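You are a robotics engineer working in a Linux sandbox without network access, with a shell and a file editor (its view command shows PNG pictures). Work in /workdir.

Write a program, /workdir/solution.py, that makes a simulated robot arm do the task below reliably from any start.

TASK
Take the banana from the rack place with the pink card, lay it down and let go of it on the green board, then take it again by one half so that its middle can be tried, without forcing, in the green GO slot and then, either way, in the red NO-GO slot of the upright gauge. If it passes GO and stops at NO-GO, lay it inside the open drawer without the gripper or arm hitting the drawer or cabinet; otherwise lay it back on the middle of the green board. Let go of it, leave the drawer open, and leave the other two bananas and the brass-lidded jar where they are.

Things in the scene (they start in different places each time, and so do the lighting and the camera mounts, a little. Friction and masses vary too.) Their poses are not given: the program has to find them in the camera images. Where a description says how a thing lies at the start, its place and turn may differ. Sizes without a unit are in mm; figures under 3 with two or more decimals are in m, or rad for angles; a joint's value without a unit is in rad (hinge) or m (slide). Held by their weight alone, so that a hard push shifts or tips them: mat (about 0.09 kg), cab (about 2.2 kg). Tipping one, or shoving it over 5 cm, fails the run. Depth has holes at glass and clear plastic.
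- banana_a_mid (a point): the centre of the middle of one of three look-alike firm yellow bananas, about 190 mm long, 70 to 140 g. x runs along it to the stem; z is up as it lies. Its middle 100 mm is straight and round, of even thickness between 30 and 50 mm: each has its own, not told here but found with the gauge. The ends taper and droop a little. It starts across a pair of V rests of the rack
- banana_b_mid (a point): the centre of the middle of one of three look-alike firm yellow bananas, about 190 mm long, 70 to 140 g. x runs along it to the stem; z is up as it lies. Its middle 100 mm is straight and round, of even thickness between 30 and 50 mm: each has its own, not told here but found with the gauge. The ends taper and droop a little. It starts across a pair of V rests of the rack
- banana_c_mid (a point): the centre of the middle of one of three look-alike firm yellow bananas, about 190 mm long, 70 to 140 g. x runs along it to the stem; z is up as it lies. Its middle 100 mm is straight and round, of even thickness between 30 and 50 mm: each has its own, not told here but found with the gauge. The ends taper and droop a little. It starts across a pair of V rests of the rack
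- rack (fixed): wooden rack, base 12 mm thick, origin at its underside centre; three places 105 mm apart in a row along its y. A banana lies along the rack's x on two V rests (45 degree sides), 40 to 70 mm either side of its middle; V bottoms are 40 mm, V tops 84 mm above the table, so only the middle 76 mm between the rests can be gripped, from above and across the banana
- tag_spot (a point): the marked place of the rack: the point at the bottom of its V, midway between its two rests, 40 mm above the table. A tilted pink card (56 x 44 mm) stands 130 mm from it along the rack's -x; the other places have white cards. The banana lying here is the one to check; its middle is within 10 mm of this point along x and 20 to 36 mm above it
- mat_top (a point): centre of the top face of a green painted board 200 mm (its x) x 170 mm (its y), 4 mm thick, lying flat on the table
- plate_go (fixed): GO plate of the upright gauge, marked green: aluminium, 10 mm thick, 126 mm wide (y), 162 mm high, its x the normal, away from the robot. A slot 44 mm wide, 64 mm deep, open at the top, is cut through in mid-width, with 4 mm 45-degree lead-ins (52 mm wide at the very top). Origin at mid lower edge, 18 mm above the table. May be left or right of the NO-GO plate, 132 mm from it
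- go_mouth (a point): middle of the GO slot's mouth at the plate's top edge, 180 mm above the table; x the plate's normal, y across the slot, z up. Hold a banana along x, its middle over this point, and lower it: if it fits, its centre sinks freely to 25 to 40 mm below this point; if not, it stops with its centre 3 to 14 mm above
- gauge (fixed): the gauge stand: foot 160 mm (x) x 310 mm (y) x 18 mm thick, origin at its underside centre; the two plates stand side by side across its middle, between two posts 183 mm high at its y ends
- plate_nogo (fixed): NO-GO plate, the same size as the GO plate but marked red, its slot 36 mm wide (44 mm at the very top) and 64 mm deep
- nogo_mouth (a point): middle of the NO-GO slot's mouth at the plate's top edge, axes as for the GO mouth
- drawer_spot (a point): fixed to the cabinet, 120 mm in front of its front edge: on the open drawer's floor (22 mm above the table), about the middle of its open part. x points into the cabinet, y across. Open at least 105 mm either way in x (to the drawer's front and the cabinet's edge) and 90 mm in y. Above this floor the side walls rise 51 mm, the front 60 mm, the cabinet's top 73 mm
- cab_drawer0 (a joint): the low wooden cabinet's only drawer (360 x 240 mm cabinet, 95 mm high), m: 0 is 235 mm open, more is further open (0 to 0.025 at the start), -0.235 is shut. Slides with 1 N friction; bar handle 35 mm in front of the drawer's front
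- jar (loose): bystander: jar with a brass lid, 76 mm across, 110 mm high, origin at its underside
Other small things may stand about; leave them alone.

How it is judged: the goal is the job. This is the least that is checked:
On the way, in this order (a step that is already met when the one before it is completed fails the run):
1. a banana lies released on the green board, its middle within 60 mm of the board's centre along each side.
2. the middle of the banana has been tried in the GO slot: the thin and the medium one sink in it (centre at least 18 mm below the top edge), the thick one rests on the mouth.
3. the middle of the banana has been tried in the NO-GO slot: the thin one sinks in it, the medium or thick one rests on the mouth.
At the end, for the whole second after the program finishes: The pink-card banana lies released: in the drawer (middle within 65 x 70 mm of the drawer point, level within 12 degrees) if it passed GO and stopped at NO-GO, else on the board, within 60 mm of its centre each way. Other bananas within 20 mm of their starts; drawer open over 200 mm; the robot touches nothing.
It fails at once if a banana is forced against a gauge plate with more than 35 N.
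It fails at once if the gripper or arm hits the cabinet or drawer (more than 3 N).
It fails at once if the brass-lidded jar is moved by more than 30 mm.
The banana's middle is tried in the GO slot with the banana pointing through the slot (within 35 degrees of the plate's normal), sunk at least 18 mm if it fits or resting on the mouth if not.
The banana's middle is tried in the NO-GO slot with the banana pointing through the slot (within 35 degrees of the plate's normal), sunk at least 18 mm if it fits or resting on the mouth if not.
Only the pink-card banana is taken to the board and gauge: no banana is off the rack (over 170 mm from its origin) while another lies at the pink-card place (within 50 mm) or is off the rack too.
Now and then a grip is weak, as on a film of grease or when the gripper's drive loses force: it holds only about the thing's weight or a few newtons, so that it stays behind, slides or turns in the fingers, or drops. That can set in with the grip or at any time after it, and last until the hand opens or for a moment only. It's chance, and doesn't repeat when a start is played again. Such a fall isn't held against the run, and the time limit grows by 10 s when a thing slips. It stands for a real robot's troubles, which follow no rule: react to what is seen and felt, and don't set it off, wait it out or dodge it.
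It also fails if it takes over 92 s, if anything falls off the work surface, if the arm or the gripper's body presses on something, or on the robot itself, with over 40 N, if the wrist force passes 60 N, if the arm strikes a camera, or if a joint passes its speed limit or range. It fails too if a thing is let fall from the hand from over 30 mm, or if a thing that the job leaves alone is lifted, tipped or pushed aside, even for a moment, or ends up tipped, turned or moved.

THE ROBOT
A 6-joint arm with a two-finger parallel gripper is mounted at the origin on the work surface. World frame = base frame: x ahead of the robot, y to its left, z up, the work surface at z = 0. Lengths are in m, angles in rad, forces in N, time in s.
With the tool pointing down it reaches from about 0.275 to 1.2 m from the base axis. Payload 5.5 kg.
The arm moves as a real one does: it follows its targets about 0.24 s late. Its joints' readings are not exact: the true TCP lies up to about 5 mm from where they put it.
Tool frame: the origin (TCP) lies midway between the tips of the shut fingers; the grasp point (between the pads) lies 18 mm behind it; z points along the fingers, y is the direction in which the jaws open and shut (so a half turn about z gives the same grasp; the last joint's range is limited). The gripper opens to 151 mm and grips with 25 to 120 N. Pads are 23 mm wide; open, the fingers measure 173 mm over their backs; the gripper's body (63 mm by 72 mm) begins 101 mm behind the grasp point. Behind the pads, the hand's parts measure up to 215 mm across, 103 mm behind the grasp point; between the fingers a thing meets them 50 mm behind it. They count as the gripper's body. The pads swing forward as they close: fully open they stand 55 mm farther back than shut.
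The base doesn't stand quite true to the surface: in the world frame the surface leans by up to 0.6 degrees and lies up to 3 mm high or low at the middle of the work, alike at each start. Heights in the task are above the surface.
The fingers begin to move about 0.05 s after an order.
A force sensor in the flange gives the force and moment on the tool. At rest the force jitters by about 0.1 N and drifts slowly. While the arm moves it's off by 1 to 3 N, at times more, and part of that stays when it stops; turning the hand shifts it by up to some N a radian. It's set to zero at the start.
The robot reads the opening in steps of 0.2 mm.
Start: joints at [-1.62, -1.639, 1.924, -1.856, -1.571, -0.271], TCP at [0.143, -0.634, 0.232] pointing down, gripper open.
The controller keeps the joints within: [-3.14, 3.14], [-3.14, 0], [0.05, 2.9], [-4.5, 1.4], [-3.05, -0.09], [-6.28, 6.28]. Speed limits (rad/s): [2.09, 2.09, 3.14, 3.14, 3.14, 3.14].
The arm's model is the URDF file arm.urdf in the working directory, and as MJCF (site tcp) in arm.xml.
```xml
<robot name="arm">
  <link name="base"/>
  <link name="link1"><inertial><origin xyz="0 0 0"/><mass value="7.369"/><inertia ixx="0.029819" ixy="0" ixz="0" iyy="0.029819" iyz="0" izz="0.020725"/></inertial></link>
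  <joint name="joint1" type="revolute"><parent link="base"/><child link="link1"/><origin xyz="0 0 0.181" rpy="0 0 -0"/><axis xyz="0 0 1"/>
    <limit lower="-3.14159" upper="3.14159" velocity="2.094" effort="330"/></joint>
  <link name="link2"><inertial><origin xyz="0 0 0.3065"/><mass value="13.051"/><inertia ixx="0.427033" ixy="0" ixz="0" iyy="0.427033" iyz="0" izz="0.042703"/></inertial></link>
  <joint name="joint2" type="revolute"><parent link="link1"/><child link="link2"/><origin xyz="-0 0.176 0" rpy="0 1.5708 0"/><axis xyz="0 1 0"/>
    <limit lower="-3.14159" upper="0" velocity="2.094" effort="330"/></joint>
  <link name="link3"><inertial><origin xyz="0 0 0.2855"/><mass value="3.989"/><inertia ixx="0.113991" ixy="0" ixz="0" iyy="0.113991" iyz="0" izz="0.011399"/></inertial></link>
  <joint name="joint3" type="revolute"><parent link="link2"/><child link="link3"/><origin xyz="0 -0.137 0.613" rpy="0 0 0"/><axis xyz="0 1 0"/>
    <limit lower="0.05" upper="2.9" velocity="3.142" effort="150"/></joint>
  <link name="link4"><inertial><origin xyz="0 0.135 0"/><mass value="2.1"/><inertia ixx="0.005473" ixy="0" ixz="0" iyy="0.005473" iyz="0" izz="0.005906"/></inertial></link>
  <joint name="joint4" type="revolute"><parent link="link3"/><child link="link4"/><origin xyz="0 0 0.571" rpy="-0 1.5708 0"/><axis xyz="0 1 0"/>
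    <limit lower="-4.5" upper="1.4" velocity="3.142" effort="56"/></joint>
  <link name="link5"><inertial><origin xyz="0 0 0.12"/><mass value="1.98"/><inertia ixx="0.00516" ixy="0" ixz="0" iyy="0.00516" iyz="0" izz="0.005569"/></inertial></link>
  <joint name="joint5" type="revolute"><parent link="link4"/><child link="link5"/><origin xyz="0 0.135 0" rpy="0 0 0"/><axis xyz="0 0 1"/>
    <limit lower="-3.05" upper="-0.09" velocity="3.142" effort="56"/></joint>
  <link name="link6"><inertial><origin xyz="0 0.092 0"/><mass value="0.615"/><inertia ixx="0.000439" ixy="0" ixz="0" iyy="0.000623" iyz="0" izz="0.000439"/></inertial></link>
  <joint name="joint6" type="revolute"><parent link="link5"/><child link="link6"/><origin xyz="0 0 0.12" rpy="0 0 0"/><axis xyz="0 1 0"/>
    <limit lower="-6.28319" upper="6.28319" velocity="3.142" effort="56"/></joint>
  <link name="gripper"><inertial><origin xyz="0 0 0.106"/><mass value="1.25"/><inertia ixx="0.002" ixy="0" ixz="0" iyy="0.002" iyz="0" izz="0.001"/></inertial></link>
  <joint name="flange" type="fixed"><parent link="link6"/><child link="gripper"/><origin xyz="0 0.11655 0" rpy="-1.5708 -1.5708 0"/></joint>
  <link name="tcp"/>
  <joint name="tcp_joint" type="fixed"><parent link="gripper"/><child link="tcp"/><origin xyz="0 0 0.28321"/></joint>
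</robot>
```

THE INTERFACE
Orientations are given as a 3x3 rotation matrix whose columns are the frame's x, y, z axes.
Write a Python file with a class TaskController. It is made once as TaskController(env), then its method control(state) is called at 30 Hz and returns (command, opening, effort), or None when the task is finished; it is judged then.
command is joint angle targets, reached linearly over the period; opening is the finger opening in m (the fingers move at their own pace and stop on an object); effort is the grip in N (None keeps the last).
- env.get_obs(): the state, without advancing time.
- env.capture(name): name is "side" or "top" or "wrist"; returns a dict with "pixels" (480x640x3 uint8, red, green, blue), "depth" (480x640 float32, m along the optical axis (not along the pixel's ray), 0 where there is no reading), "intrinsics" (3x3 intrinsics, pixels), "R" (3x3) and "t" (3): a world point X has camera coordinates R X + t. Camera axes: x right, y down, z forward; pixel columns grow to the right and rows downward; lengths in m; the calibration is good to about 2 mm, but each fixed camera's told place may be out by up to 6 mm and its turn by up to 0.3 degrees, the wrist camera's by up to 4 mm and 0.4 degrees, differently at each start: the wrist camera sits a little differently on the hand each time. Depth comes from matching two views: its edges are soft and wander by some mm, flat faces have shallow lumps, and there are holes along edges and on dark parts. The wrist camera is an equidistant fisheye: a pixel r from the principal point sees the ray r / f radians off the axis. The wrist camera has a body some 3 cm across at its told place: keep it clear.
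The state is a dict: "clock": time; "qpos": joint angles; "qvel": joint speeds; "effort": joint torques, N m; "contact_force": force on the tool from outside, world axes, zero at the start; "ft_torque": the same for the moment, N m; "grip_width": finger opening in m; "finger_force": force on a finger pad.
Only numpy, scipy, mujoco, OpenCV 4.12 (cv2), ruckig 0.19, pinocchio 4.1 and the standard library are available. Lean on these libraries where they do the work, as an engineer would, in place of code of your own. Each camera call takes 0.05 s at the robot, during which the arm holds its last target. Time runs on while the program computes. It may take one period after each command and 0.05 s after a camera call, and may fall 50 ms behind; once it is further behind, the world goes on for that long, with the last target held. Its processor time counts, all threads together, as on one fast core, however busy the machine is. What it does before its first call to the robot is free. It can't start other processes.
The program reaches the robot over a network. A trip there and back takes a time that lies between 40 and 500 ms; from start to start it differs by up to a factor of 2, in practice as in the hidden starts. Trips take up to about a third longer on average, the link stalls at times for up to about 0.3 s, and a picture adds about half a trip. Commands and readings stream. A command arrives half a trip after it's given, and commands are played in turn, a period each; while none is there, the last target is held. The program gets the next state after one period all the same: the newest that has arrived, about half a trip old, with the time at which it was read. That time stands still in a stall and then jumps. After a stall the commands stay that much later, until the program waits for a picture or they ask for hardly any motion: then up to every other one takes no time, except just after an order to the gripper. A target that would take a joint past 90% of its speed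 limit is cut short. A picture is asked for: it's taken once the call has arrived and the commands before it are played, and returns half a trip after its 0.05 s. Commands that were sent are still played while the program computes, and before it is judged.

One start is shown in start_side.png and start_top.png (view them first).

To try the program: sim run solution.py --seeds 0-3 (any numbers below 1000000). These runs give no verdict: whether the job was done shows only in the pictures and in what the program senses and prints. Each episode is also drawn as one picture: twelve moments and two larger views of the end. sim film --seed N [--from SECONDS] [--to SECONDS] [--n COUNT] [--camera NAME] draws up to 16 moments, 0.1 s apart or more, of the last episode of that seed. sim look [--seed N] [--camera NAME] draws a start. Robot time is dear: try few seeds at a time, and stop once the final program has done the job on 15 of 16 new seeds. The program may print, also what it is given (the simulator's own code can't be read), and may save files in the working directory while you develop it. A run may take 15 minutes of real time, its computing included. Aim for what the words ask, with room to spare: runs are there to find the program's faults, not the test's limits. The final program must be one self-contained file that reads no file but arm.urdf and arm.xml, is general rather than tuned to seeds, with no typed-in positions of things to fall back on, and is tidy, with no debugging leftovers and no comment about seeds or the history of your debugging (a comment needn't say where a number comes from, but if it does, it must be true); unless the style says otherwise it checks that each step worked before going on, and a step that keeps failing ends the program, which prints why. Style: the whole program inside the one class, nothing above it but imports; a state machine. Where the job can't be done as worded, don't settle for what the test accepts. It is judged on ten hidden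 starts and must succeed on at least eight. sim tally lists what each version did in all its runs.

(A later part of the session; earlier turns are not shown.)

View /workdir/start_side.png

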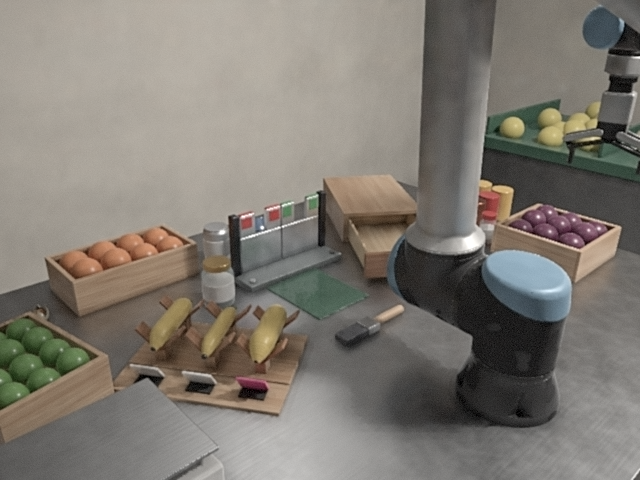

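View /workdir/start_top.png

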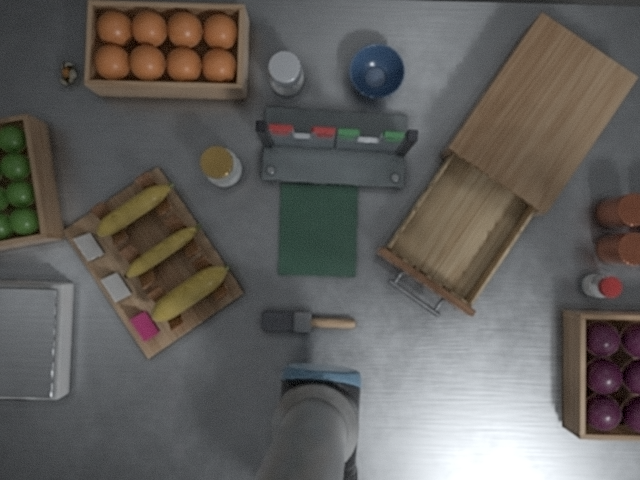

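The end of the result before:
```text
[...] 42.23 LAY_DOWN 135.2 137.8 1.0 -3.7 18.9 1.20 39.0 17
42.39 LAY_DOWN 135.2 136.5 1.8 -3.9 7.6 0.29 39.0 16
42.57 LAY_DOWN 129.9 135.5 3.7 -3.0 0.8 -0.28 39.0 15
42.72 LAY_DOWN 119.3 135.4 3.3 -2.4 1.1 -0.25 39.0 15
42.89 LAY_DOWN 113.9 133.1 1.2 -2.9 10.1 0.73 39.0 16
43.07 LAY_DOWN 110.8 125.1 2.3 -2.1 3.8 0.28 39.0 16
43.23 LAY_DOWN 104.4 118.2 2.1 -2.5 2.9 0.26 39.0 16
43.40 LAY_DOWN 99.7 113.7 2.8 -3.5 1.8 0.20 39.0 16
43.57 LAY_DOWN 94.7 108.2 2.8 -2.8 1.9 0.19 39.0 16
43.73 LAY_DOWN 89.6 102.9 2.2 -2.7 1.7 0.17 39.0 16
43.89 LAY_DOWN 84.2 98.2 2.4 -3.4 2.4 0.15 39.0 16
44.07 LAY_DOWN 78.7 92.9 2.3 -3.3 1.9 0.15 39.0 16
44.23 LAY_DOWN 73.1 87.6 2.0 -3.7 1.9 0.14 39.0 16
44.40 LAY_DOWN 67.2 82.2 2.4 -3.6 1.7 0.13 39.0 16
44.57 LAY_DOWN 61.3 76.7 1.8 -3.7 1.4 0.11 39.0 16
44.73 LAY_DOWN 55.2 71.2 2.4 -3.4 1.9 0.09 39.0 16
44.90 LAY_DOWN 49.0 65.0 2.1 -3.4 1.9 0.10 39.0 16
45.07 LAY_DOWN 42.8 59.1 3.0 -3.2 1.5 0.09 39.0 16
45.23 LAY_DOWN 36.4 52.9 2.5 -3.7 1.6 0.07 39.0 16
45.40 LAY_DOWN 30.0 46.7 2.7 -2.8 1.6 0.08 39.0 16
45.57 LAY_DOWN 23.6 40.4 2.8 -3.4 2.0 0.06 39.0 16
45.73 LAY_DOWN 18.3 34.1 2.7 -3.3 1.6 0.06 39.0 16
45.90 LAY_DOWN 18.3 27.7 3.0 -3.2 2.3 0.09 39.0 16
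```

```bash
cd /workdir; python - <<'E'
from ed import *
rep('''        self.loosen()
        yield from self.press(self.pickup[2] + 0.003, 0.015, 6.0)
''','''        self.loosen()
        if self.pad_gap() > self.thickness - 0.005:     # else it has stayed behind
            yield from self.press(self.pickup[2] + 0.003, 0.015, 6.0)
''')
rep('''        yield from self.settle(0.001)
        return self.capture("wrist")''','''        yield from self.settle(0.002)
        return self.capture("wrist")''')
save()
E
sed -n 1,560p solution.py
```

```bash
cd /workdir; sed -n '561,$p' solution.py
```

```text
from collections import Counter, deque
from itertools import product
from types import SimpleNamespace

import cv2
import mujoco
import numpy as np
from ruckig import InputParameter, OutputParameter, Ruckig, Synchronization
from scipy.optimize import least_squares
from scipy.spatial.transform import Rotation


class TaskController:
    """Checks the pink-card banana in a GO / NO-GO gauge and sorts it.

    A state machine: each state is a generator that yields once per control
    period and returns the name of the next state. The hand always points down,
    so a pose is (x, y, z, yaw), yaw being the heading of the tool's x axis,
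    which is the side that the wrist camera is on. Units are m, rad, N and s.
    """

    PERIOD = 1 / 30
    MAX_FAULTS = 5              # per state, before the program gives up
    MAX_VISITS = 14

    # The things.
    BANANA_REACH = 0.10         # from its middle to either end
    BOARD_SIZE = (0.200, 0.170)
    BOARD_HEIGHT = 0.004
    PLATE_TOP = 0.180
    PLATE_THICKNESS = 0.010
    SLOT_WIDTH = {"GO": 0.044, "NO-GO": 0.036}
    CABINET_TOP = 0.095
    DRAWER_FLOOR = 0.022
    DRAWER_SPOT = 0.120         # from the cabinet's front edge to the open drawer's middle

    # The hand.
    PAD_GIVE = 5.5e-5           # m by which the opening reads short, per N of grip
    SENSOR_LEVER = 0.385        # from the pads to the point that moments are given about
    PADS = np.array([0.0, 0.0, -0.014])     # where they pinch the banana, in the tool frame
    LEAST_REACH = 0.30

    # Handling.
    GRIP_FORCE = 60.0
    LIGHT_GRIP = 25.0
    LOOSE_GRIP = 12.0           # still holds the banana, but lets it turn
    HALF_GRIP = 0.036           # from the banana's middle to the pads
    FINGER_ROOM = 0.014         # opening beyond the banana's thickness
    LEAST_ROOM = 0.003          # between the hand or the banana and anything else
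    OFF_CENTRE = 0.051          # the furthest from a place's middle that the banana is laid
    LOOK_OPENING = 0.075
    CRUISE_HEIGHT = 0.26        # above everything on the table
    HOVER = 0.045               # banana's centre above a slot's mouth, for aiming
    SUNK = 0.030                # banana's centre below the mouth, if it fits

    class Fault(Exception):
        """A step did not work; `resume` is the state that should follow."""

        def __init__(self, reason, resume):
            super().__init__(reason)
            self.resume = resume

    def __init__(self, env):
        cv2.setNumThreads(1)
        self.model = mujoco.MjModel.from_xml_path("arm.xml")
        self.data = mujoco.MjData(self.model)
        self.ruckig = Ruckig(4, self.PERIOD)
        self.motion = InputParameter(4)
        self.motion_step = OutputParameter(4)
        self.motion.synchronization = Synchronization.Phase
        self.motion.max_acceleration = [1.6, 1.6, 1.6, 4.0]
        self.motion.max_jerk = [12.0, 12.0, 12.0, 30.0]

        self.env = env
        self.obs = env.get_obs()
        self.joints = np.array(self.obs["qpos"])
        position, rotation = self.forward(self.joints)
        self.home = np.r_[position, np.arctan2(rotation[1, 0], rotation[0, 0])]
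        self.motion.current_position = self.home.tolist()
        self.aim(self.home)
        self.opening, self.effort = self.LOOK_OPENING, self.GRIP_FORCE
        self.wrenches = deque(maxlen=6)

        self.rays = {}              # camera name -> ray of each pixel
        self.mount = None           # wrist camera's (rotation, position) in the tool frame
        self.jaw_centre = 0.0       # tool y at which the wrist camera sees the jaws' middle
        self.overview = None        # the picture from the top camera
        self.table = None           # z of the table as a plane in (x, y, 1)
        self.obstacles = None       # points on everything but the pink-card banana
        self.surroundings = None    # the same around the lying banana, from close by
        self.board = self.drawer = None     # poses of the board's top and the drawer's floor
        self.mouths = {}            # slot name -> pose of its mouth
        self.others = []            # the bananas to leave alone
        self.banana = None          # the pink-card banana where it was last seen lying
        self.held = None            # the same in the tool frame, while it is gripped
        self.thickness = None       # as the fingers measure it
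        self.shoulder = None        # from its middle to where the taper is well under way
        self.pickup = None          # pose of the grip, until the banana is carried off
        self.carried_gap = None     # gap between the pads, watched while the banana is carried
        self.firm = False           # the grip had its force and its gap when last checked
        self.has_slid = False       # the banana has moved in this grip
        self.set_down = False       # the banana has just been laid down on purpose
        self.laid_on_board = False
        self.passes = {}            # slot name -> whether the banana sank in it

        self.states = {
            "SURVEY": self.survey, "INSPECT": self.inspect, "LOCATE": self.locate,
            "GRIP": self.grip, "CHECK_GRIP": self.check_grip, "TRY_SLOT": self.try_slot,
            "LAY_DOWN": self.lay_down, "PUT_BACK": self.put_back, "SEARCH": self.search,
            "FINISH": self.finish,
        }
        self.faults, self.visits = Counter(), Counter()
        self.enter("SURVEY")

    # ------------------------------------------------------------ state machine

    def control(self, state):
        self.obs = state
        self.wrenches.append(np.r_[state["contact_force"], state["ft_torque"]])
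        while self.activity is not None:
            try:
                self.watch_grip()
                next(self.activity)
                return self.advance(), self.opening, self.effort
            except StopIteration as end:
                self.enter(end.value)
            except self.Fault as fault:
                self.handle(fault)
        return None

    def enter(self, name):
        self.visits[name] += 1
        if self.visits[name] > self.MAX_VISITS:
            self.report(f"giving up: back in {name} again and again without getting on")
            name = "FAILED"
        self.state = name
        self.activity = self.states[name]() if name in self.states else None

    def handle(self, fault):
        """Halt, without going any lower, and take up the state that the fault asks for."""
        halt = self.measured()
        halt[2] = max(halt[2], self.commanded()[2])
        self.aim(halt)
        self.faults[self.state] += 1
        if self.faults[self.state] >= self.MAX_FAULTS or fault.resume == "FAILED":
            self.report(f"giving up in {self.state}: {fault}")
            self.enter("FAILED")
        else:
            self.report(f"{self.state}: {fault}")
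            self.enter(fault.resume)

    def watch_grip(self):
        if self.carried_gap is None:
            return
        if self.pad_gap() < self.carried_gap - 0.003:
            reason = "the banana is slipping out of the fingers"
        elif self.firm and self.obs["finger_force"] < self.LOOSE_GRIP:
            reason = "the grip has lost its force"
        else:
            return
        self.carried_gap = None
        raise self.Fault(reason, "CHECK_GRIP")

    def pad_gap(self):
        """The thickness of what is between the pads."""
        return self.obs["grip_width"] + self.PAD_GIVE * self.obs["finger_force"]

    def report(self, text):
        print(f"[{self.obs['clock']:5.1f} s] {text}")

    def next_slot(self):
        return next((name for name in self.SLOT_WIDTH if name not in self.passes), None)

    def destination(self):
        return self.drawer if self.passes == {"GO": True, "NO-GO": False} else self.board

    # ------------------------------------------------------------------- states

    def survey(self):
        """Find everything roughly from above, while the arm is out of the way."""
        yield from self.move(self.home, 0.5)
        yield from self.settle(0.0002)
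        wrist = self.env.capture("wrist")
        position, rotation = self.forward(self.obs["qpos"])
        self.mount = (rotation.T @ wrist["R"].T,
                      rotation.T @ (-wrist["R"].T @ wrist["t"] - position))
        shot = self.overview = self.capture("top")
        self.table = shot.table
        self.banana, self.others = self.find_marked_banana(shot)
        self.mouths = self.find_gauge(shot)
        self.drawer = self.find_drawer(shot, self.find_cabinet(shot))
        return "INSPECT"

    def inspect(self):
        """Measure the drawer, gauge and board with the wrist camera on the way over."""
        top = self.overview
        yield from self.move(self.viewpoint(self.drawer, 0.0, self.CRUISE_HEIGHT), 0.7)
        over_drawer = yield from self.look()
        drawer = self.find_drawer(over_drawer, self.offset(self.drawer, self.DRAWER_SPOT))

        gauge = np.mean(list(self.mouths.values()), axis=0)
        yield from self.move(self.viewpoint(gauge, -0.065, self.CRUISE_HEIGHT), 0.7)
        over_gauge = yield from self.look()
        mouths = {name: self.find_mouth(over_gauge, name) for name in self.mouths}
        self.jaw_centre = self.find_jaw_centre(over_gauge)

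        board = self.find_board([top])
        yield from self.move(self.viewpoint(board, -0.035, self.CRUISE_HEIGHT), 0.7)
        over_board = yield from self.look()

        # From here on, everything is placed as the wrist camera sees it.
        shift = np.mean([mouths[name] - self.mouths[name] for name in mouths], axis=0)[:2]
        self.drawer, self.mouths, self.table = drawer, mouths, over_board.table
        top.points[..., :2] += shift
        top.points[..., 2] = top.height + self.table_z(np.moveaxis(top.points, 2, 0))
        for banana in [self.banana, *self.others]:
            banana.centre[:2] += shift
        self.board = self.find_board([top, over_board])

        def near_board(points):
            ahead, left = self.local(points, board)
            return (abs(ahead - 0.015) < 0.105) & (abs(left) < 0.15)

        far = np.vstack([self.standing_points(top),
                         self.nearby(self.standing_points(over_drawer), drawer, 0.2)])
        close = self.standing_points(over_board)
        tall = far[:, 2] > self.table_z(board) + 0.1
        points = np.vstack([far[tall | ~near_board(far)], close[near_board(close)]])
        self.obstacles = self.without(points, self.banana, 0.04)
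        return "LOCATE"

    def locate(self):
        """Measure the lying banana from close by and decide what it needs next."""
        pose = np.r_[self.banana.centre, self.outward(self.heading(self.banana.axis))]
        view = self.viewpoint(pose, -0.045, pose[2] + 0.10)
        view[2] = max(view[2], self.clear_height(view, view))
        yield from self.travel(view)
        shot = yield from self.look()
        pixels = self.banana_pixels(shot, self.banana.centre, 0.08)
        if pixels is None:
            raise self.Fault("the banana is not where it was expected", "SEARCH")
        self.banana, whole = self.fit_banana(shot, *pixels)
        self.surroundings = self.standing_points(shot, pixels[0])
        if not whole:
            raise self.Fault("can't make out the whole banana", "LOCATE")
        self.laid_on_board |= self.set_down and self.lies_on(self.board)
        self.set_down = False
        if self.next_slot() is None and self.lies_on(self.destination()):
            return "FINISH"
        return "GRIP"

    def grip(self):
        """Take the banana, by one half if the gauge is next, and lift it a little."""
        thickness = self.thickness or 2 * self.banana.radius + 0.003    # its shaded rim is missed
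        if not self.laid_on_board:
            self.plan_place(self.board, thickness, 0.0)     # leave it be if the board has no room
        pose = self.plan_grip(thickness)
        self.opening = thickness + self.FINGER_ROOM
        yield from self.travel(pose + [0, 0, thickness + 0.01, 0])
        yield from self.settle(0.015)
        yield from self.move(pose + [0, 0, 0.012, 0], 0.1, blend=0.002)
        if (yield from self.press(pose[2], 0.03, 8.0)):
            yield from self.rise(0.08)
            raise self.Fault("the fingers met something on the way down", "LOCATE")

        # The pads swing forward as they shut: the hand eases up, and full force comes with the lift.
        self.opening, self.effort = 0.0, self.LIGHT_GRIP
        self.aim(pose + [0, 0, 0.0015, 0], 0.02)
        yield from self.fingers_at_rest(below=thickness + self.FINGER_ROOM / 2)
        felt = self.pad_gap()
        if abs(felt - thickness) > 0.007:
            yield from self.let_go(thickness)
            raise self.Fault(f"the fingers shut to {felt * 1000:.0f} mm", "LOCATE")
        self.thickness = self.thickness or felt
        self.pickup = pose
        self.aim(pose + [0, 0, 0.028, 0], 0.1)
        yield from self.wait(0.1)
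        self.effort, self.has_slid = self.GRIP_FORCE, False
        yield from self.move(self.goal, 0.1)
        return "CHECK_GRIP"

    def check_grip(self):
        """See whether and how the banana sits in the hand."""
        self.carried_gap = None
        yield from self.settle(0.002)
        yield from self.fingers_at_rest()
        self.see_held((yield from self.look()))
        self.carried_gap = self.pad_gap()
        self.firm = (self.obs["finger_force"] > self.LOOSE_GRIP
                     and self.carried_gap > self.thickness - 0.003)
        if self.pickup is not None:
            tilt_change = abs(self.held.axis[2]) - abs(self.banana.axis[2])
            if not self.firm or abs(tilt_change) > 0.08 or self.held.centre[2] > 0.025:
                raise self.Fault("the banana did not come up properly", "PUT_BACK")
            self.pickup = None
        if self.laid_on_board and self.next_slot() and self.fit_for_gauge():
            return "TRY_SLOT"
        return "LAY_DOWN"

    def try_slot(self):
        """Aim the banana's middle at the next slot and lower it by feel."""
        name = self.next_slot()
        above = np.array([0, 0, self.HOVER, 0])
        start = self.hand_pose(self.mouths[name] + above)
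        if self.goal[2] < start[2] - self.HOVER:
            yield from self.move(np.r_[self.goal[:2], start[2], self.goal[3]], 0.3)
            yield from self.look_at_held()
        yield from self.travel(start)
        for _ in range(3):
            self.mouths[name] = self.find_mouth((yield from self.look_at_held()), name)
            level = self.hand_pose(self.mouths[name])
            error = level + above - self.goal
            yield from self.move(level + above, 0.1)
            if np.linalg.norm(error[:2]) < 0.005 and abs(error[3]) < 0.03:
                break

        yield from self.move(level + [0, 0, 0.018, 0], 0.08)
        yield from self.settle()
        try:
            sank = yield from self.feel_down(level)
            height = self.measured()[2] - level[2]
            yield from self.look_at_held()
        except self.Fault:
            yield from self.move(np.r_[self.goal[:2], level[2] + self.HOVER, self.goal[3]], 0.08)
            raise
        yield from self.move(np.r_[self.goal[:2], level[2] + self.HOVER, self.goal[3]], 0.08)
        spare = self.SLOT_WIDTH[name] - self.thickness
        if abs(spare) > 0.002 and sank != (spare > 0):
            raise self.Fault(f"the {name} trial contradicts the fingers' opening", "CHECK_GRIP")
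        self.passes[name] = sank
        self.report(f"{name}: {'sinks' if sank else 'rests on the mouth'}, "
                    f"centre {height * 1000:+.0f} mm from the top edge")
        return "TRY_SLOT" if self.next_slot() else "LAY_DOWN"

    def lay_down(self):
        """Lay the banana in the drawer or on the board and let go of it."""
        tilted = abs(self.held.axis[2]) > 0.12
        target = self.board if tilted else self.destination()
        place = self.plan_place(target, self.thickness, (self.held.centre - self.PADS) @ self.held.axis)
        radius = self.thickness / 2
        middle = place + [0, 0, radius, 0]
        if tilted:
            yield from self.lay_down_tilted(middle)
        else:
            pose = self.hand_pose(middle)
            over = np.r_[pose[:2], max(self.clear_height(self.goal, pose), pose[2] + 0.03), pose[3]]
            yield from self.travel(over)
            yield from self.look_at_held()
            # Never so low that the fingertips could touch.
            lowest = max(pose[2] - 0.004, place[2] + 0.004 - self.tip_retreat(self.thickness))
            yield from self.move(pose + [0, 0, 0.005 + 0.06 * abs(self.held.axis[2]), 0], 0.15)
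            yield from self.settle()
            yield from self.press(lowest, 0.004, 2.0)
        self.set_down = True
        self.banana.centre, self.banana.axis = middle[:3], self.direction(place[3])
        yield from self.let_go(self.thickness)
        return "LOCATE"

    def put_back(self):
        """Set a banana that is badly held down where it was, to take it afresh."""
        self.loosen()
        if self.pad_gap() > self.thickness - 0.005:     # else it has stayed behind
            yield from self.press(self.pickup[2] + 0.003, 0.015, 6.0)
        yield from self.let_go(self.thickness)
        return "LOCATE"

    def search(self):
        """Find a banana that got away: below the hand first, then further off."""
        self.held = self.pickup = self.carried_gap = None
        lost_at = self.goal
        yield from self.move(np.r_[lost_at[:2], max(lost_at[2], self.CRUISE_HEIGHT), lost_at[3]], 0.3)
        yield from self.settle(0.01)
        self.opening = self.LOOK_OPENING
        gauge = np.mean(list(self.mouths.values()), axis=0)
        rack = np.r_[np.mean([other.centre for other in self.others + [self.banana]], axis=0), 0]
        places = [self.offset(self.board, -0.08), self.offset(gauge, 0.03), rack, self.drawer]
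        places.sort(key=lambda place: np.hypot(*(place - lost_at)[:2]))
        for place in [lost_at, *places]:
            yield from self.move(self.viewpoint(place, 0.0, self.CRUISE_HEIGHT), 0.5)
            shot = yield from self.look()
            found = self.long_things(shot, self.yellow_but_others(shot))
            if found:
                self.banana = min(found, key=lambda stray: np.hypot(*(stray.centre - lost_at[:3])[:2]))
                return "LOCATE"
        raise self.Fault("the banana is nowhere to be seen", "SEARCH")

    def finish(self):
        yield from self.settle()
        where = "in the drawer" if self.destination() is self.drawer else "on the board"
        self.report(f"done: the banana lies {where}")
        return "DONE"

    # ----------------------------------------------------------- parts of states

    def look_at_held(self):
        """Take a picture and make sure that the banana has stayed put in the hand."""
        before = self.held
        shot = yield from self.look()
        self.see_held(shot)
        if (np.linalg.norm(self.held.centre - before.centre) > 0.006
                or abs(self.held.axis[2] - before.axis[2]) > 0.06):
            self.has_slid = True
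            raise self.Fault("the banana has shifted in the fingers", "CHECK_GRIP")
        return shot

    def loosen(self):
        """Ease the grip by opening a hair: asking for less force does not back the fingers off."""
        self.carried_gap = None
        if self.obs["finger_force"] > self.LOOSE_GRIP:
            self.opening = self.pad_gap() - self.PAD_GIVE * self.LOOSE_GRIP

    def let_go(self, thickness):
        self.held = self.pickup = self.carried_gap = None
        self.opening = thickness + self.FINGER_ROOM
        yield from self.fingers_at_rest(above=self.opening - 0.002)
        yield from self.move(self.goal + [0, 0, 0.10, 0], 0.2, blend=0.02)

    def press(self, lowest, speed, limit):
        """Lower the hand until it is pushed back with `limit`; return whether it was."""
        zero = self.wrench(6)
        for _ in range(round(8.0 / self.PERIOD)):
            height = self.measured()[2]
            if (self.wrench() - zero)[2] > limit:
                self.aim(np.r_[self.goal[:2], height, self.goal[3]])
                return True
            if height < lowest + 0.0007:
                break
            # The target never runs far ahead of the readings, should the link stall.
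            self.aim(np.r_[self.goal[:2], max(lowest, height - 0.5 * speed), self.goal[3]], speed)
            yield
        return False

    def feel_down(self, level):
        """Lower the banana into a slot, giving way sideways; return whether it sank.

        `level` is the hand's pose with the banana's centre at the top edge. Once
        anything is felt, the target stays so close below the arm's reading that the
        arm's own give limits the load to a few newtons.
        """
        yield from self.wait(0.2)
        zero = self.wrench(6)
        along, across = self.direction(level[3]), self.direction(level[3] + np.pi / 2)
        pose, resting = self.goal.copy(), 0.0
        for _ in range(round(14.0 / self.PERIOD)):
            load = self.wrench(3) - zero
            up, side = load[2], load[3:] @ along / self.SENSOR_LEVER
            height = self.measured()[2]
            if height < level[2] - self.SUNK + 0.001:
                return True
            resting = resting + self.PERIOD if up > 2.0 and abs(side) < 2.0 else 0.0
            if resting > 0.6:
                return height < level[2] - 0.02
            speed = 0.005 if height > level[2] - 0.004 else 0.018
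            lead = 0.0005 if up > 1.5 or abs(side) > 1.0 else 0.5 * speed
            pose[2] = max(pose[2] - speed * self.PERIOD, height - lead, level[2] - self.SUNK)
            if abs(side) > 0.3:
                pose[:3] += across * np.clip(0.00025 * side, -0.0015, 0.0015) * self.PERIOD
            self.aim(pose, 0.03)
            yield
        raise self.Fault("the banana neither sinks nor comes to rest", "CHECK_GRIP")

    def lay_down_tilted(self, middle):
        """Stand the banana's low end on the board and swing it down in a loose grip."""
        swung, tilt, arm = self.plan_swing(middle)
        start = swung(tilt)
        yield from self.travel(np.r_[start[:2], swung(np.pi / 2)[2] + 0.02, start[3]])
        self.see_held((yield from self.look()))
        swung, tilt, arm = self.plan_swing(middle)
        start, flat = swung(tilt) + [0, 0, 0.015, 0], swung(0.0)
        yield from self.move(np.r_[start[:2], max(start[2], self.goal[2]), start[3]], 0.1)
        yield from self.move(start, 0.1)
        yield from self.settle()
        zero = self.wrench(6)
        self.loosen()
        yield from self.press(flat[2] + 0.004, 0.01, 1.5)
        pose = self.goal.copy()
        below = min(pose[2] - swung(tilt)[2], 0.0)
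        for angle in np.arange(tilt, 0, -0.04 * self.PERIOD / arm):
            pose[:2] = swung(angle)[:2]
            if (self.wrench() - zero)[2] < 8.0:
                pose[2] = max(swung(angle)[2] + below * angle / tilt, flat[2] + 0.004, pose[2] - 0.002)
            self.aim(pose, 0.08)
            yield
        yield from self.settle(0.002)
        if self.goal[2] > flat[2] + 0.012:
            yield from self.press(flat[2] + 0.004, 0.01, 8.0)

    # ------------------------------------------------------------------- motion

    def forward(self, joints):
        self.data.qpos[:] = joints
        mujoco.mj_kinematics(self.model, self.data)
        tcp = self.data.site("tcp")
        return tcp.xpos.copy(), tcp.xmat.reshape(3, 3).copy()

    def advance(self):
        """Step the trajectory one period on and return the joint targets."""
        self.ruckig.update(self.motion, self.motion_step)
        self.motion_step.pass_to_input(self.motion)
        pose = self.commanded()
        jacobian = np.zeros((6, 6))
        for _ in range(3):
            position, rotation = self.forward(self.joints)
            mujoco.mj_comPos(self.model, self.data)
            mujoco.mj_jacSite(self.model, self.data, jacobian[:3], jacobian[3:],
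                              self.model.site("tcp").id)
            turn = Rotation.from_matrix(self.tool_rotation(pose[3]) @ rotation.T).as_rotvec()
            self.joints = self.joints + np.linalg.solve(jacobian, np.r_[pose[:3] - position, turn])
        return self.joints

    def commanded(self):
        return np.array(self.motion.current_position)

    def measured(self):
        position, rotation = self.forward(self.obs["qpos"])
        yaw = self.motion.current_position[3]
        return np.r_[position, yaw + self.wrap(self.heading(rotation[:, 0]) - yaw)]

    def aim(self, pose, speed=0.2):
        self.goal = np.array(pose, float)
        self.motion.target_position = self.goal.tolist()
        self.motion.max_velocity = [speed, speed, speed, 1.0]

    def distance_to_goal(self, pose):
        return np.linalg.norm((pose - self.goal) * [1, 1, 1, 0.1])

    def move(self, pose, speed, blend=1e-5):
        self.aim(pose, speed)
        while self.distance_to_goal(self.commanded()) > blend:
            yield

    def rise(self, height):
        yield from self.move(self.goal + [0, 0, height, 0], 0.15)

    def travel(self, pose):
        """Go up, across and down, no higher than the things on the way demand."""
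        start = self.goal
        height = max(self.clear_height(start, pose), min(start[2], pose[2]))
        if height > start[2] + 0.001:
            yield from self.move(np.r_[start[:2], height, start[3]], 0.3, blend=0.008)
        if height > pose[2] + 0.001:
            yield from self.move(np.r_[pose[:2], height, pose[3]], 0.4)
            yield from self.settle(0.015)
            yield from self.move(pose, 0.25)
        else:
            yield from self.move(pose, 0.4)

    def wait(self, seconds):
        for _ in range(round(seconds / self.PERIOD)):
            yield

    def settle(self, tolerance=0.0006):
        """Wait for the arm to catch up with its target."""
        for _ in range(round(2.0 / self.PERIOD)):
            if self.distance_to_goal(self.measured()) < tolerance:
                return
            yield

    def fingers_at_rest(self, above=-np.inf, below=np.inf):
        """Wait, for a while, until the opening is steady and within bounds."""
```

```text
        readings = {}
        start = self.obs["clock"]
        while True:
            yield
            now, width = self.obs["clock"], self.obs["grip_width"]
            readings[now] = width
            recent = [reading for time, reading in readings.items() if time > now - 0.15]
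            steady = len(recent) > 3 and np.ptp(recent) < 0.0005
            if (steady and above < width < below) or now > start + 1.5:
                return

    def wrench(self, samples=2):
        return np.mean(list(self.wrenches)[-samples:], axis=0)

    # ----------------------------------------------------------------- geometry

    @staticmethod
    def wrap(angle):
        return (angle + np.pi) % (2 * np.pi) - np.pi

    @staticmethod
    def heading(vector):
        return np.arctan2(vector[1], vector[0])

    @staticmethod
    def direction(yaw):
        return np.array([np.cos(yaw), np.sin(yaw), 0.0])

    @staticmethod
    def tool_rotation(yaw):
        c, s = np.cos(yaw), np.sin(yaw)
        return np.array([[c, s, 0], [s, -c, 0], [0, 0, -1]])

    @staticmethod
    def outward(yaw):
        """Of the two headings along a line, the one that points away from the robot."""
        return (yaw + np.pi / 2 + 0.3) % np.pi - np.pi / 2 - 0.3

    @staticmethod
    def local(points, pose):
        """Coordinates of points ahead of and to the left of a pose."""
        dx, dy = points[..., 0] - pose[0], points[..., 1] - pose[1]
        c, s = np.cos(pose[3]), np.sin(pose[3])
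        return c * dx + s * dy, c * dy - s * dx

    @staticmethod
    def offset(pose, ahead, left=0.0):
        c, s = np.cos(pose[3]), np.sin(pose[3])
        return pose + [c * ahead - s * left, s * ahead + c * left, 0, 0]

    def viewpoint(self, pose, ahead, height):
        view = self.offset(pose, ahead)
        view[:2] *= max(1.0, self.LEAST_REACH / np.hypot(*view[:2]))
        view[2] = height
        return view

    def table_z(self, position):
        return self.table[0] * position[0] + self.table[1] * position[1] + self.table[2]

    def hand_pose(self, pose):
        """The hand's pose that puts the held banana's middle at `pose`."""
        yaw = pose[3] + self.heading(self.held.axis)
        return np.r_[pose[:3] - self.tool_rotation(yaw) @ self.held.centre, yaw]

    @staticmethod
    def tip_retreat(opening):
        """How far behind the TCP the swinging fingertips stand."""
        return 0.08 - np.sqrt(0.08 ** 2 - (opening / 2) ** 2)

    def axis_distance(self, points, banana):
        relative = points - banana.centre
        along = np.clip(relative @ banana.axis, -self.BANANA_REACH + 0.015, self.BANANA_REACH - 0.015)
        return np.linalg.norm(relative - along[..., None] * banana.axis, axis=-1)

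    def without(self, points, banana, distance):
        return points[self.axis_distance(points, banana) > distance]

    # ----------------------------------------------------------------- planning

    def nearby(self, points, position, distance):
        return points[np.hypot(*(points[:, :2] - position[:2]).T) < distance]

    def hand_clearance(self, points, pose, opening):
        """Least distance of the points from the open hand, coming down to `pose`."""
        ahead, left = self.local(points, pose)
        up = points[:, 2] - pose[2]
        # Boxes as (centre ahead, half length, half width, height above the TCP).
        parts = [(0.0, 0.012, opening / 2 + 0.011, 0.0),        # pads
                 (0.0, 0.014, opening / 2 + 0.018, 0.042),      # knuckles
                 (0.0, 0.022, opening / 2 + 0.033, 0.063),      # links
                 (0.0, 0.040, opening / 2 + 0.033, 0.115),      # body
                 (self.mount[1][0], 0.025, 0.045, -self.mount[1][2] - 0.025)]   # camera
        gaps = [np.linalg.norm(np.maximum([abs(ahead - centre) - length, abs(left) - width,
                                           bottom - up], 0), axis=0).min(initial=1.0)
                for centre, length, width, bottom in parts]
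        return min(gaps)

    def banana_clearance(self, points, pose, radius):
        """Least horizontal distance of the points from a banana laid at `pose`."""
        ahead, left = self.local(points, pose)
        beyond = np.maximum(abs(ahead) - (self.BANANA_REACH - radius), 0)
        return np.hypot(beyond, left).min(initial=1.0) - radius

    def clear_height(self, start, end):
        """TCP height at which the hand and its load pass over all between two poses."""
        back, front, hang = -0.03, 0.03, 0.0
        if self.held is not None:
            ends = self.held.centre + np.outer([-1, 1], self.held.axis) * self.BANANA_REACH
            back, front = min(back, ends[:, 0].min()), max(front, ends[:, 0].max())
            hang = max(0.0, ends[:, 2].max() + self.thickness / 2)
        span = np.hypot(*(end - start)[:2])
        points = self.nearby(self.obstacles, (start + end) / 2, span / 2 + 0.2)
        height = self.table_z(end) + hang + 0.02
        for pose in np.linspace(start, end, 3 + int(span / 0.03 + abs(end[3] - start[3]) / 0.2)):
            ahead, left = self.local(points, pose)
            below = (ahead > back - 0.015) & (ahead < front + 0.015) & (abs(left) < 0.065)
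            beside = (abs(ahead) < 0.055) & (abs(left) < 0.09)
            height = max(height, points[below, 2].max(initial=0) + hang + 0.018,
                         points[beside, 2].max(initial=0) - 0.03)
        return height

    def plan_grip(self, thickness):
        """Choose the hand's pose on the lying banana that has room and suits the next step."""
        banana = self.banana
        tall = self.obstacles[self.obstacles[:, 2] > self.table_z(banana.centre) + 0.11]
        points = np.vstack([self.surroundings, tall])
        points = self.without(self.nearby(points, banana.centre, 0.2), banana, banana.radius + 0.012)
        opening = thickness + self.FINGER_ROOM
        # The fingertips reach past the axis, but stay well above the underside.
        depth = 0.3 * thickness + self.tip_retreat(thickness)
        for_gauge = self.laid_on_board and self.next_slot() is not None
        options = []
        for axis in (banana.axis, -banana.axis):
            yaw = self.wrap(self.heading(axis) + 0.3) - 0.3
            for back in (0.0, 0.015, self.HALF_GRIP):
                pose = np.r_[banana.centre - back * axis - [0, 0, depth], yaw]
                pose = self.offset(pose, 0.0, self.jaw_centre)
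                reachable = np.hypot(*pose[:2]) > self.LEAST_REACH
                room = self.hand_clearance(points, pose, opening) if reachable else 0.0
                detour = (back != self.HALF_GRIP) if for_gauge else back / self.HALF_GRIP
                turn = abs(yaw - self.goal[3])
                if room > self.LEAST_ROOM:
                    options.append((min(room, 0.01) - 0.01 * detour - 0.001 * turn, pose))
        if not options:
            raise self.Fault("no room for the fingers beside the banana", "LOCATE")
        return max(options, key=lambda option: option[0])[1]

    def plan_place(self, target, thickness, held_back):
        """Choose where the banana's middle goes: as central as room for it and the hand allows."""
        points = self.nearby(self.obstacles, target, 0.2)
        points = points[points[:, 2] > target[2] + 0.012]
        opening = thickness + self.FINGER_ROOM
        ample = 0.02

        def merit(option):
            ahead, left, turn = option
            place = self.offset(target, ahead, left) + [0, 0, 0, turn]

            def room_for_hand(pose, back):
                hand = self.offset(pose, -back) + [0, 0, 0.2 * thickness - 0.002, 0]
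                return self.hand_clearance(points, hand, opening)

            room = min(ample, self.banana_clearance(points, place, thickness / 2))
            if room > 0:
                room = min(room, room_for_hand(place, held_back))
            if room > 0 and self.next_slot():
                room = min(room, max(room_for_hand(place, self.HALF_GRIP),
                                     room_for_hand(place + [0, 0, 0, np.pi], self.HALF_GRIP) - 0.002))
            cost = 0.15 * np.hypot(ahead, left) + 0.004 * abs(turn) + (room < self.LEAST_ROOM)
            return room - cost, room, option, place

        # A coarse grid, then a finer one around its best.
        limits = np.array([self.OFF_CENTRE, self.OFF_CENTRE, 0.8])
        grid = np.array(list(product(np.linspace(-1, 1, 7), repeat=3))) * limits
        best = max(map(merit, grid), key=lambda result: result[0])
        grid = np.clip(best[2] + grid[::2] / 4, -limits, limits)
        _, room, _, place = max(best, *map(merit, grid), key=lambda result: result[0])
        if room < self.LEAST_ROOM:
            raise self.Fault("no spot leaves room for the banana and the fingers", "FAILED")
        return place

    def plan_swing(self, middle):
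        """The hand's arc about a tilted banana's low end, ending with its middle at `middle`.

        Returns the pose as a function of the tilt, the present tilt and the arc's radius.
        """
        centre, axis = self.held.centre, self.held.axis
        ahead = (centre - self.PADS) @ axis
        pivot_depth = np.clip((centre - ahead * axis)[2], -0.025, -0.006)
        side = np.sign(axis[2])
        arm = max(0.03, self.BANANA_REACH - 0.01 + side * ahead)
        flat = middle.copy()
        flat[:3] -= self.tool_rotation(middle[3]) @ [ahead, self.jaw_centre, pivot_depth]

        def swung(angle):
            return self.offset(flat, side * arm * (1 - np.cos(angle))) + [0, 0, arm * np.sin(angle), 0]

        return swung, np.arctan2(abs(axis[2]), axis[0]), arm

    def fit_for_gauge(self):
        """Whether the banana is held level, by one half, with its middle ahead of the pads."""
        return (self.firm and not self.has_slid and 0.028 < self.held.centre[0] < 0.048
                and abs(self.held.axis[2]) < 0.15 and self.held.centre[2] < 0.002)

    def lies_on(self, target):
        """Whether the banana lies level on the board or the drawer's floor, near its middle."""
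        banana = self.banana
        ahead, left = self.local(banana.centre, target)
        return (max(abs(ahead), abs(left)) < self.OFF_CENTRE + 0.005 and abs(banana.axis[2]) < 0.14
                and abs(banana.centre[2] - banana.radius - target[2]) < 0.012)

    # --------------------------------------------------------------- perception

    def look(self):
        yield from self.settle(0.002)
        return self.capture("wrist")

    def capture(self, name):
        """Take a picture and give each pixel its colour, ray and point in the world."""
        raw = self.env.capture(name)
        if name not in self.rays:
            (fx, _, cx), (_, fy, cy), _ = raw["intrinsics"]
            rows, columns = np.indices(raw["depth"].shape)
            x, y = (columns - cx) / fx, (rows - cy) / fy
            if name == "wrist":
                angle = np.hypot(x, y) + 1e-9
                x, y = x * np.tan(angle) / angle, y * np.tan(angle) / angle
            self.rays[name] = np.dstack([x, y, np.ones_like(x)]).astype(np.float32)
        shot = SimpleNamespace(rgb=raw["pixels"], valid=raw["depth"] > 0, rotation=raw["R"].T,
                               origin=-raw["R"].T @ raw["t"],
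                               rays=cv2.transform(self.rays[name], raw["R"].T))
        shot.points = shot.rays * raw["depth"][..., None] + shot.origin.astype(np.float32)
        shot.hue, shot.saturation, shot.value = cv2.split(cv2.cvtColor(shot.rgb, cv2.COLOR_RGB2HSV))
        shot.table = self.fit_table(shot) if self.obstacles is None else self.table
        shot.height = shot.points @ np.float32([*-shot.table[:2], 1]) - np.float32(shot.table[2])
        return shot

    @staticmethod
    def fit_table(shot):
        points = shot.points[::5, ::5][shot.valid[::5, ::5]]
        points = points[abs(points[:, 2]) < 0.02].astype(float)
        design = np.c_[points[:, :2], np.ones(len(points))]
        plane = np.array([0, 0, np.median(points[:, 2])])
        for band in (0.01, 0.006, 0.004, 0.004):
            flat = abs(points[:, 2] - design @ plane) < band
            plane = np.linalg.lstsq(design[flat], points[flat, 2], rcond=None)[0]
        return plane

    @staticmethod
    def on_level(shot, mask, z):
        """Where the masked pixels' rays meet a horizontal plane."""
        rays = shot.rays[mask]
        return shot.origin + rays * ((z - shot.origin[2]) / rays[:, 2:])

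    @staticmethod
    def blobs(mask, least_area):
        """The connected parts of a mask, largest first."""
        _, labels, stats, _ = cv2.connectedComponentsWithStats(mask.astype(np.uint8))
        areas = stats[1:, cv2.CC_STAT_AREA]
        return [labels == 1 + index for index in np.argsort(-areas) if areas[index] >= least_area]

    @staticmethod
    def grow(mask, pixels):
        kernel = np.ones((2 * abs(pixels) + 1,) * 2, np.uint8)
        return (cv2.dilate if pixels > 0 else cv2.erode)(mask.astype(np.uint8), kernel) > 0

    @staticmethod
    def coloured(shot, hues, saturation):
        return (((shot.hue.astype(np.int16) - hues[0]) % 180 <= (hues[1] - hues[0]) % 180)
                & (shot.saturation > saturation) & (shot.value > 30))

    def paint(self, shot, slot):
        return self.coloured(shot, (45, 85), 40) if slot == "GO" else self.coloured(shot, (168, 8), 60)

    def yellow_but_others(self, shot):
        """Yellow pixels, without those on the two bananas that stay on the rack."""
        _, green, blue = cv2.split(shot.rgb)
        tinted = (shot.hue >= 18) & (shot.hue <= 32) & (shot.value > 40)
        mask = tinted & (cv2.subtract(green, blue) > 0.31 * shot.value.astype(np.float32))
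        for other in self.others:
            mask[mask] = self.axis_distance(shot.points[mask], other) > 0.036
        # Highlights are pale: bridge them where the tint is right, and fill what they enclose.
        mask = self.grow(self.grow(mask, -1), 1)
        mask = self.grow(self.grow(mask, 2), -2) | (self.grow(self.grow(mask, 10), -10) & tinted)
        filled = mask.astype(np.uint8)
        contours, _ = cv2.findContours(filled, cv2.RETR_EXTERNAL, cv2.CHAIN_APPROX_SIMPLE)
        return cv2.drawContours(filled, contours, -1, 1, cv2.FILLED) > 0

    def standing_points(self, shot, ignored=False):
        """Points on the things that stand on the table, thinned out, without the robot."""
        distance = np.linalg.norm(shot.points - shot.origin, axis=2)
        robot = shot.valid & ((shot.height > 0.2) | (distance < 0.26))
        keep = shot.valid & (shot.height > 0.008 + 0.007 * distance) & ~self.grow(robot | ignored, 7)
        points = shot.points[keep]
        points = points[np.argsort(-points[:, 2])]
        cells = np.floor(points[:, :2] / 0.005).astype(int) @ [1000, 1]
        return points[np.unique(cells, return_index=True)[1]].astype(float)

    def rough_banana(self, points):
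        centre = points.mean(axis=0, dtype=float)
        axes = np.linalg.eigh(np.cov(points.T))[1]
        low, high = np.percentile((points - centre) @ axes, [1, 99], axis=0)
        return SimpleNamespace(centre=centre + axes[:, 2] * (low + high)[2] / 2 - [0, 0, 0.012],
                               axis=axes[:, 2], size=high - low, radius=0.02)

    def long_things(self, shot, mask):
        """The parts of a mask that have about a banana's size."""
        clouds = [shot.points[self.grow(blob, -1) & shot.valid] for blob in self.blobs(mask, 250)]
        found = [self.rough_banana(points) for points in clouds if len(points) > 100]
        return [thing for thing in found if 0.085 < thing.size[2] < 0.22 and thing.size[1] < 0.06]

    def find_marked_banana(self, shot):
        """The banana on the rack that points at the pink card, and the other two."""
        pink = self.coloured(shot, (152, 177), 70) & shot.valid & (shot.height < 0.07)
        cards = np.array([np.median(shot.points[blob], axis=0) for blob in self.blobs(pink, 80)])
        raised = ~shot.valid | (abs(shot.height - 0.08) < 0.035)
        findings = []
        for least_hue in (20, 22, 18):      # the light's colour moves the line between wood and peel
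            bananas = self.long_things(shot, self.coloured(shot, (least_hue, 34), 60) & raised)
            for banana in bananas:
                pose = np.r_[banana.centre, self.heading(banana.axis)]
                ahead, left = self.local(cards.reshape(-1, 3), pose)
                if np.any((abs(abs(ahead) - 0.13) < 0.045) & (abs(left) < 0.035)):
                    findings.append((banana, [other for other in bananas if other is not banana and np.all(
                        np.abs(self.local(other.centre, pose)) < [0.06, 0.24])]))
        if not findings:
            raise self.Fault("found no banana at a pink card", "SURVEY")
        return max(findings, key=lambda finding: len(finding[1]))

    def find_gauge(self, shot):
        """Both mouths, roughly, from the paint on the plates' tops."""
        high = shot.valid & (abs(shot.height - self.PLATE_TOP + 0.01) < 0.03)
        green, red = (shot.points[high & self.paint(shot, name)] for name in self.SLOT_WIDTH)
        if len(green) > 20:
            red = self.nearby(red, np.median(green, axis=0), 0.22)
        if min(len(green), len(red)) <= 20:
            raise self.Fault("found no gauge", "SURVEY")
        centres = [np.percentile(points, [3, 97], axis=0).mean(axis=0) for points in (green, red)]
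        yaw = self.outward(self.heading(centres[0] - centres[1]) + np.pi / 2)
        return {name: np.r_[centre[:2], self.table_z(centre) + self.PLATE_TOP, yaw]
                for name, centre in zip(self.SLOT_WIDTH, centres)}

    def fit_edge(self, points, pose, spans):
        """Move `pose` onto the points' near edge, sampled at the given distances to its left."""
        ahead, left = self.local(points, pose)
        strips = [(span, ahead[abs(left - span) < 0.002]) for span in spans]
        edge = np.array([(span, strip.min()) for span, strip in strips if len(strip) > 2])
        if len(edge) < len(spans) / 3:
            return None
        slope, shift = least_squares(lambda p: p[0] * edge[:, 0] + p[1] - edge[:, 1],
                                     [0, np.median(edge[:, 1])], loss="soft_l1", f_scale=0.0005).x
        return self.offset(pose, shift) - [0, 0, 0, np.arctan(slope)]

    def find_mouth(self, shot, name):
        """A slot's mouth, from the near edge and the outer ends of its plate's painted top."""
        pose = self.mouths[name].copy()
        paint = self.paint(shot, name)
        ahead, left = self.local(self.on_level(shot, paint, pose[2]), pose)
        paint[paint] = (abs(ahead) < 0.025) & (abs(left) < 0.085)
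        paint &= ~shot.valid | (shot.height > 0.1)
        tops = shot.points[self.grow(paint, -2) & shot.valid][:, 2]
        if len(tops) < 50:
            raise self.Fault(f"can't see the {name} plate", self.state)
        pose[2] = np.median(tops[tops > np.percentile(tops, 90) - 0.003])
        # Colour bleeds over the edges: they lie where it is at half its strength.
        strength = cv2.absdiff(shot.rgb[..., 0], shot.rgb[..., 1])[paint]
        points = self.on_level(shot, paint, pose[2])[strength > np.percentile(strength, 85) / 2]
        for _ in range(2):
            spans = np.arange(0.034, 0.060, 0.004)
            pose = self.fit_edge(points, pose, np.r_[spans, -spans])
            if pose is None:
                raise self.Fault(f"can't see the {name} plate's edge", self.state)
            ahead, left = self.local(points, pose)
            low, high = np.percentile(left[(ahead > 0.002) & (ahead < 0.008)], [0.5, 99.5])
            pose = self.offset(pose, 0.0, (low + high) / 2)
        if abs(high - low - 0.126) > 0.006:
            raise self.Fault(f"the {name} plate looks {(high - low) * 1000:.0f} mm wide", self.state)
        return self.offset(pose, self.PLATE_THICKNESS / 2)

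    def cabinet_top(self, shot):
        level = shot.valid & (abs(shot.height - self.CABINET_TOP) < 0.009)
        flat = self.grow(self.grow(level & self.coloured(shot, (6, 26), 40), 1), -1)
        return self.grow(self.grow(flat, -5), 5) & level

    def find_cabinet(self, shot):
        """The middle of the cabinet's front edge, roughly, heading into the cabinet."""
        floor = shot.points[self.coloured(shot, (6, 30), 40) & shot.valid
                            & (abs(shot.height - self.DRAWER_FLOOR) < 0.007)]
        for blob in self.blobs(self.cabinet_top(shot), 5000)[:1]:
            centre, size, angle = cv2.minAreaRect(shot.points[blob][:, :2].copy())
            yaw = np.radians(angle) + (np.pi / 2 if size[1] > size[0] else 0)
            ends = [self.offset(np.r_[centre, 0, yaw + turn], -max(size) / 2) for turn in (0, np.pi)]
            front = max(ends, key=lambda end: len(
                self.nearby(floor, self.offset(end, -self.DRAWER_SPOT), 0.09)))
            if abs(min(size) - 0.24) < 0.03:
                return np.r_[front[:3], self.wrap(front[3])]
        raise self.Fault("found no cabinet", "SURVEY")

    def find_drawer(self, shot, edge):
        """The middle of the open drawer's floor, given the cabinet's front edge roughly."""
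        top = shot.points[self.cabinet_top(shot)]
        ahead, left = self.local(top, edge)
        top = top[(abs(ahead - 0.02) < 0.05) & (abs(left) < 0.15)]
        edge = self.fit_edge(top, edge, np.arange(-0.08, 0.081, 0.008))
        if edge is None:
            raise self.Fault("can't see the cabinet's front edge", self.state)
        ahead, left = self.local(top, edge)
        edge = self.offset(edge, 0.0, np.percentile(left[abs(ahead - 0.015) < 0.01], [1, 99]).mean())
        spot = self.offset(edge, -self.DRAWER_SPOT)
        spot[2] = shot.table @ [*spot[:2], 1.0] + self.DRAWER_FLOOR
        return spot

    def find_board(self, shots):
        """The board's top. The drawer may hide a part of it."""
        points = []
        for shot in shots:
            green = self.coloured(shot, (55, 92), 35) & (~shot.valid | (abs(shot.height) < 0.014))
            points += [shot.points[blob & shot.valid] for blob in
                       self.blobs(self.grow(self.grow(green, -2), 2), 2000)[:1]]
        if not points:
            raise self.Fault("found no green board", "SURVEY")
        centre, size, angle = cv2.minAreaRect(np.vstack(points)[:, :2].copy())
        yaw = self.outward(np.radians(angle) + (np.pi / 2 if size[1] > size[0] else 0))
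        board = np.r_[centre, self.table_z(centre) + self.BOARD_HEIGHT, yaw]
        hidden = np.maximum(np.subtract(self.BOARD_SIZE, sorted(size, reverse=True)), 0)
        return self.offset(board, *(np.sign(self.local(self.drawer, board)) * hidden / 2))

    def tool_frame(self, shot):
        """The tool's rotation and position when a wrist picture was taken."""
        rotation = shot.rotation @ self.mount[0].T
        return rotation, shot.origin - rotation @ self.mount[1]

    def find_jaw_centre(self, shot):
        """The wrist camera's sideways error, from the inner faces of the open pads."""
        rotation, position = self.tool_frame(shot)
        x, y, z = ((shot.points[shot.valid] - position) @ rotation).T
        pads = y[(abs(x) < 0.008) & (abs(z + 0.032) < 0.01) & (abs(abs(y) - self.opening / 2) < 0.008)]
        if min(np.sum(pads < 0), np.sum(pads > 0)) < 20:
            return 0.0
        return (np.median(pads[pads < 0]) + np.median(pads[pads > 0])) / 2

    @staticmethod
    def pass_axis(shot, rays, centre, axis):
        """For rays: how far along a banana's axis, and how far beside it, they pass."""
        across = np.cross(rays, axis)
        size = np.linalg.norm(across, axis=1)
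        to_camera = shot.origin - centre
        return -np.cross(rays, across) @ to_camera / size ** 2, across @ to_camera / size

    def fit_cylinder(self, shot, points, outline, banana, stretch):
        """Refine a banana's axis and radius from depth and outline along a stretch of it."""
        centre, axis = banana.centre, banana.axis
        along = (points - centre) @ axis
        points = points[(along > stretch[0]) & (along < stretch[1])]
        points = points[::len(points) // 400 + 1]
        along, beside = self.pass_axis(shot, outline, centre, axis)
        outline = outline[(along > stretch[0]) & (along < stretch[1]) & (abs(beside) > 0.008)]
        if len(points) < 50:
            return False
        normals = np.linalg.svd(axis[None])[2][1:]

        def unpack(p):
            tilted = axis + p[2:4] @ normals
            return centre + p[:2] @ normals, tilted / np.linalg.norm(tilted), p[4]

        def residuals(p):
            middle, direction, radius = unpack(p)
            return np.r_[np.linalg.norm(np.cross(points - middle, direction), axis=1) - radius,
                         abs(self.pass_axis(shot, outline, middle, direction)[1]) - radius,
                         20 * (radius - self.thickness / 2) if self.thickness else 0.0]

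        fit = least_squares(residuals, [0, 0, 0, 0, banana.radius], loss="soft_l1", f_scale=0.0005,
                            x_scale=[0.01, 0.01, 0.3, 0.3, 0.01], max_nfev=20)
        banana.centre, banana.axis, banana.radius = unpack(fit.x)
        return np.median(abs(fit.fun)) < 0.002

    def shoulders(self, shot, blob, banana):
        """Where along its axis the banana's outline narrows to 70 % at either end."""
        along, beside = self.pass_axis(shot, shot.rays[blob], banana.centre, banana.axis)
        stations = np.round(along / 0.002).astype(int)
        index = stations - stations.min()
        low, high = np.full(index.max() + 1, 1.0), np.full(index.max() + 1, -1.0)
        np.minimum.at(low, index, beside)
        np.maximum.at(high, index, beside)
        wide = np.flatnonzero(high - low > 1.4 * banana.radius) + stations.min()
        return (wide[0] * 0.002, wide[-1] * 0.002) if len(wide) else (0.0, 0.0)

    def banana_pixels(self, shot, near, distance):
        """Mask, surface points and outline rays of the yellow thing at a point."""
        for blob in self.blobs(self.yellow_but_others(shot), 600):
            points = shot.points[self.grow(blob, -3) & shot.valid].astype(float)
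            if np.sum(np.linalg.norm(points - near, axis=1) < distance) > 100:
                return blob, points, shot.rays[blob & ~self.grow(blob, -1)].astype(float)
        return None

    def fit_banana(self, shot, blob, points, outline):
        """The lying banana, and whether all of it was seen and fits a banana's shape."""
        banana = self.rough_banana(points)
        for _ in range(2):
            fitted = self.fit_cylinder(shot, points, outline, banana, (-0.038, 0.038))
            low, high = self.shoulders(shot, blob, banana)
            banana.centre = banana.centre + banana.axis * (low + high) / 2
        if not (fitted and 0.012 < banana.radius < 0.028 and 0.12 < high - low < 0.16):
            return self.rough_banana(points), False
        self.shoulder = self.shoulder or (high - low) / 2
        return banana, True

    def see_held(self, shot):
        """Measure the banana in the hand; its axis points to the camera's side."""
        rotation, position = self.tool_frame(shot)
        pads = position + rotation @ self.PADS
        width = self.obs["grip_width"]
        pixels = self.banana_pixels(shot, pads, 0.06) if width > 0.005 else None
        if pixels is None:
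            gripping = width > 0.005 and self.obs["finger_force"] > self.LOOSE_GRIP
            raise self.Fault("no banana to be seen in the hand", "CHECK_GRIP" if gripping else "SEARCH")
        blob, points, outline = pixels
        banana = self.rough_banana(points)
        if abs(banana.axis[2]) > 0.45:
            self.held = self.hanging_banana(shot, points)
            return
        banana.axis = banana.axis * np.sign(banana.axis @ rotation[:, 0])
        banana.centre += banana.axis * ((pads - banana.centre) @ banana.axis)
        banana.radius = self.thickness / 2
        front = self.shoulders(shot, blob, banana)[1]
        for _ in range(2):
            self.fit_cylinder(shot, points, outline, banana, (0.015, max(0.045, front - 0.025)))
        front = self.shoulders(shot, blob, banana)[1]
        middle = banana.centre + banana.axis * (front - self.shoulder)
        self.held = SimpleNamespace(centre=(middle - position) @ rotation, axis=banana.axis @ rotation)

    def hanging_banana(self, shot, yellow_points):
        """A steeply tilted banana in the tool frame, from its upper end and its flank.

        The flank is seen at a grazing angle and looks pale, so depth has to pick it out.
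        """
        rotation, position = self.tool_frame(shot)
        yellow = (yellow_points - position) @ rotation - self.PADS
        upper_end = yellow[yellow[:, 2] <= np.percentile(yellow[:, 2], 1)].mean(axis=0) * [1, 0, 1]
        axis = -upper_end / np.linalg.norm(upper_end)
        pale = self.coloured(shot, (12, 50), 25) & shot.valid & (shot.height > 0.03)
        points = (shot.points[pale] - position) @ rotation - self.PADS
        along = points @ axis
        flank = points[(abs(points[:, 1] - self.jaw_centre) < 0.2 * self.thickness)
                       & (np.linalg.norm(np.cross(points, axis), axis=1) < 0.045)
                       & (along > -0.01) & (along < 0.07)]
        if len(flank) > 50:
            x, z = np.linalg.eigh(np.cov(flank[:, ::2].T))[1][:, 1]
            axis = np.array([x, 0.0, z]) * np.sign(z)
        centre = self.PADS + axis * (upper_end @ axis + self.shoulder + 0.014)
        return SimpleNamespace(centre=centre, axis=axis if axis[0] > -0.3 else -axis)
```

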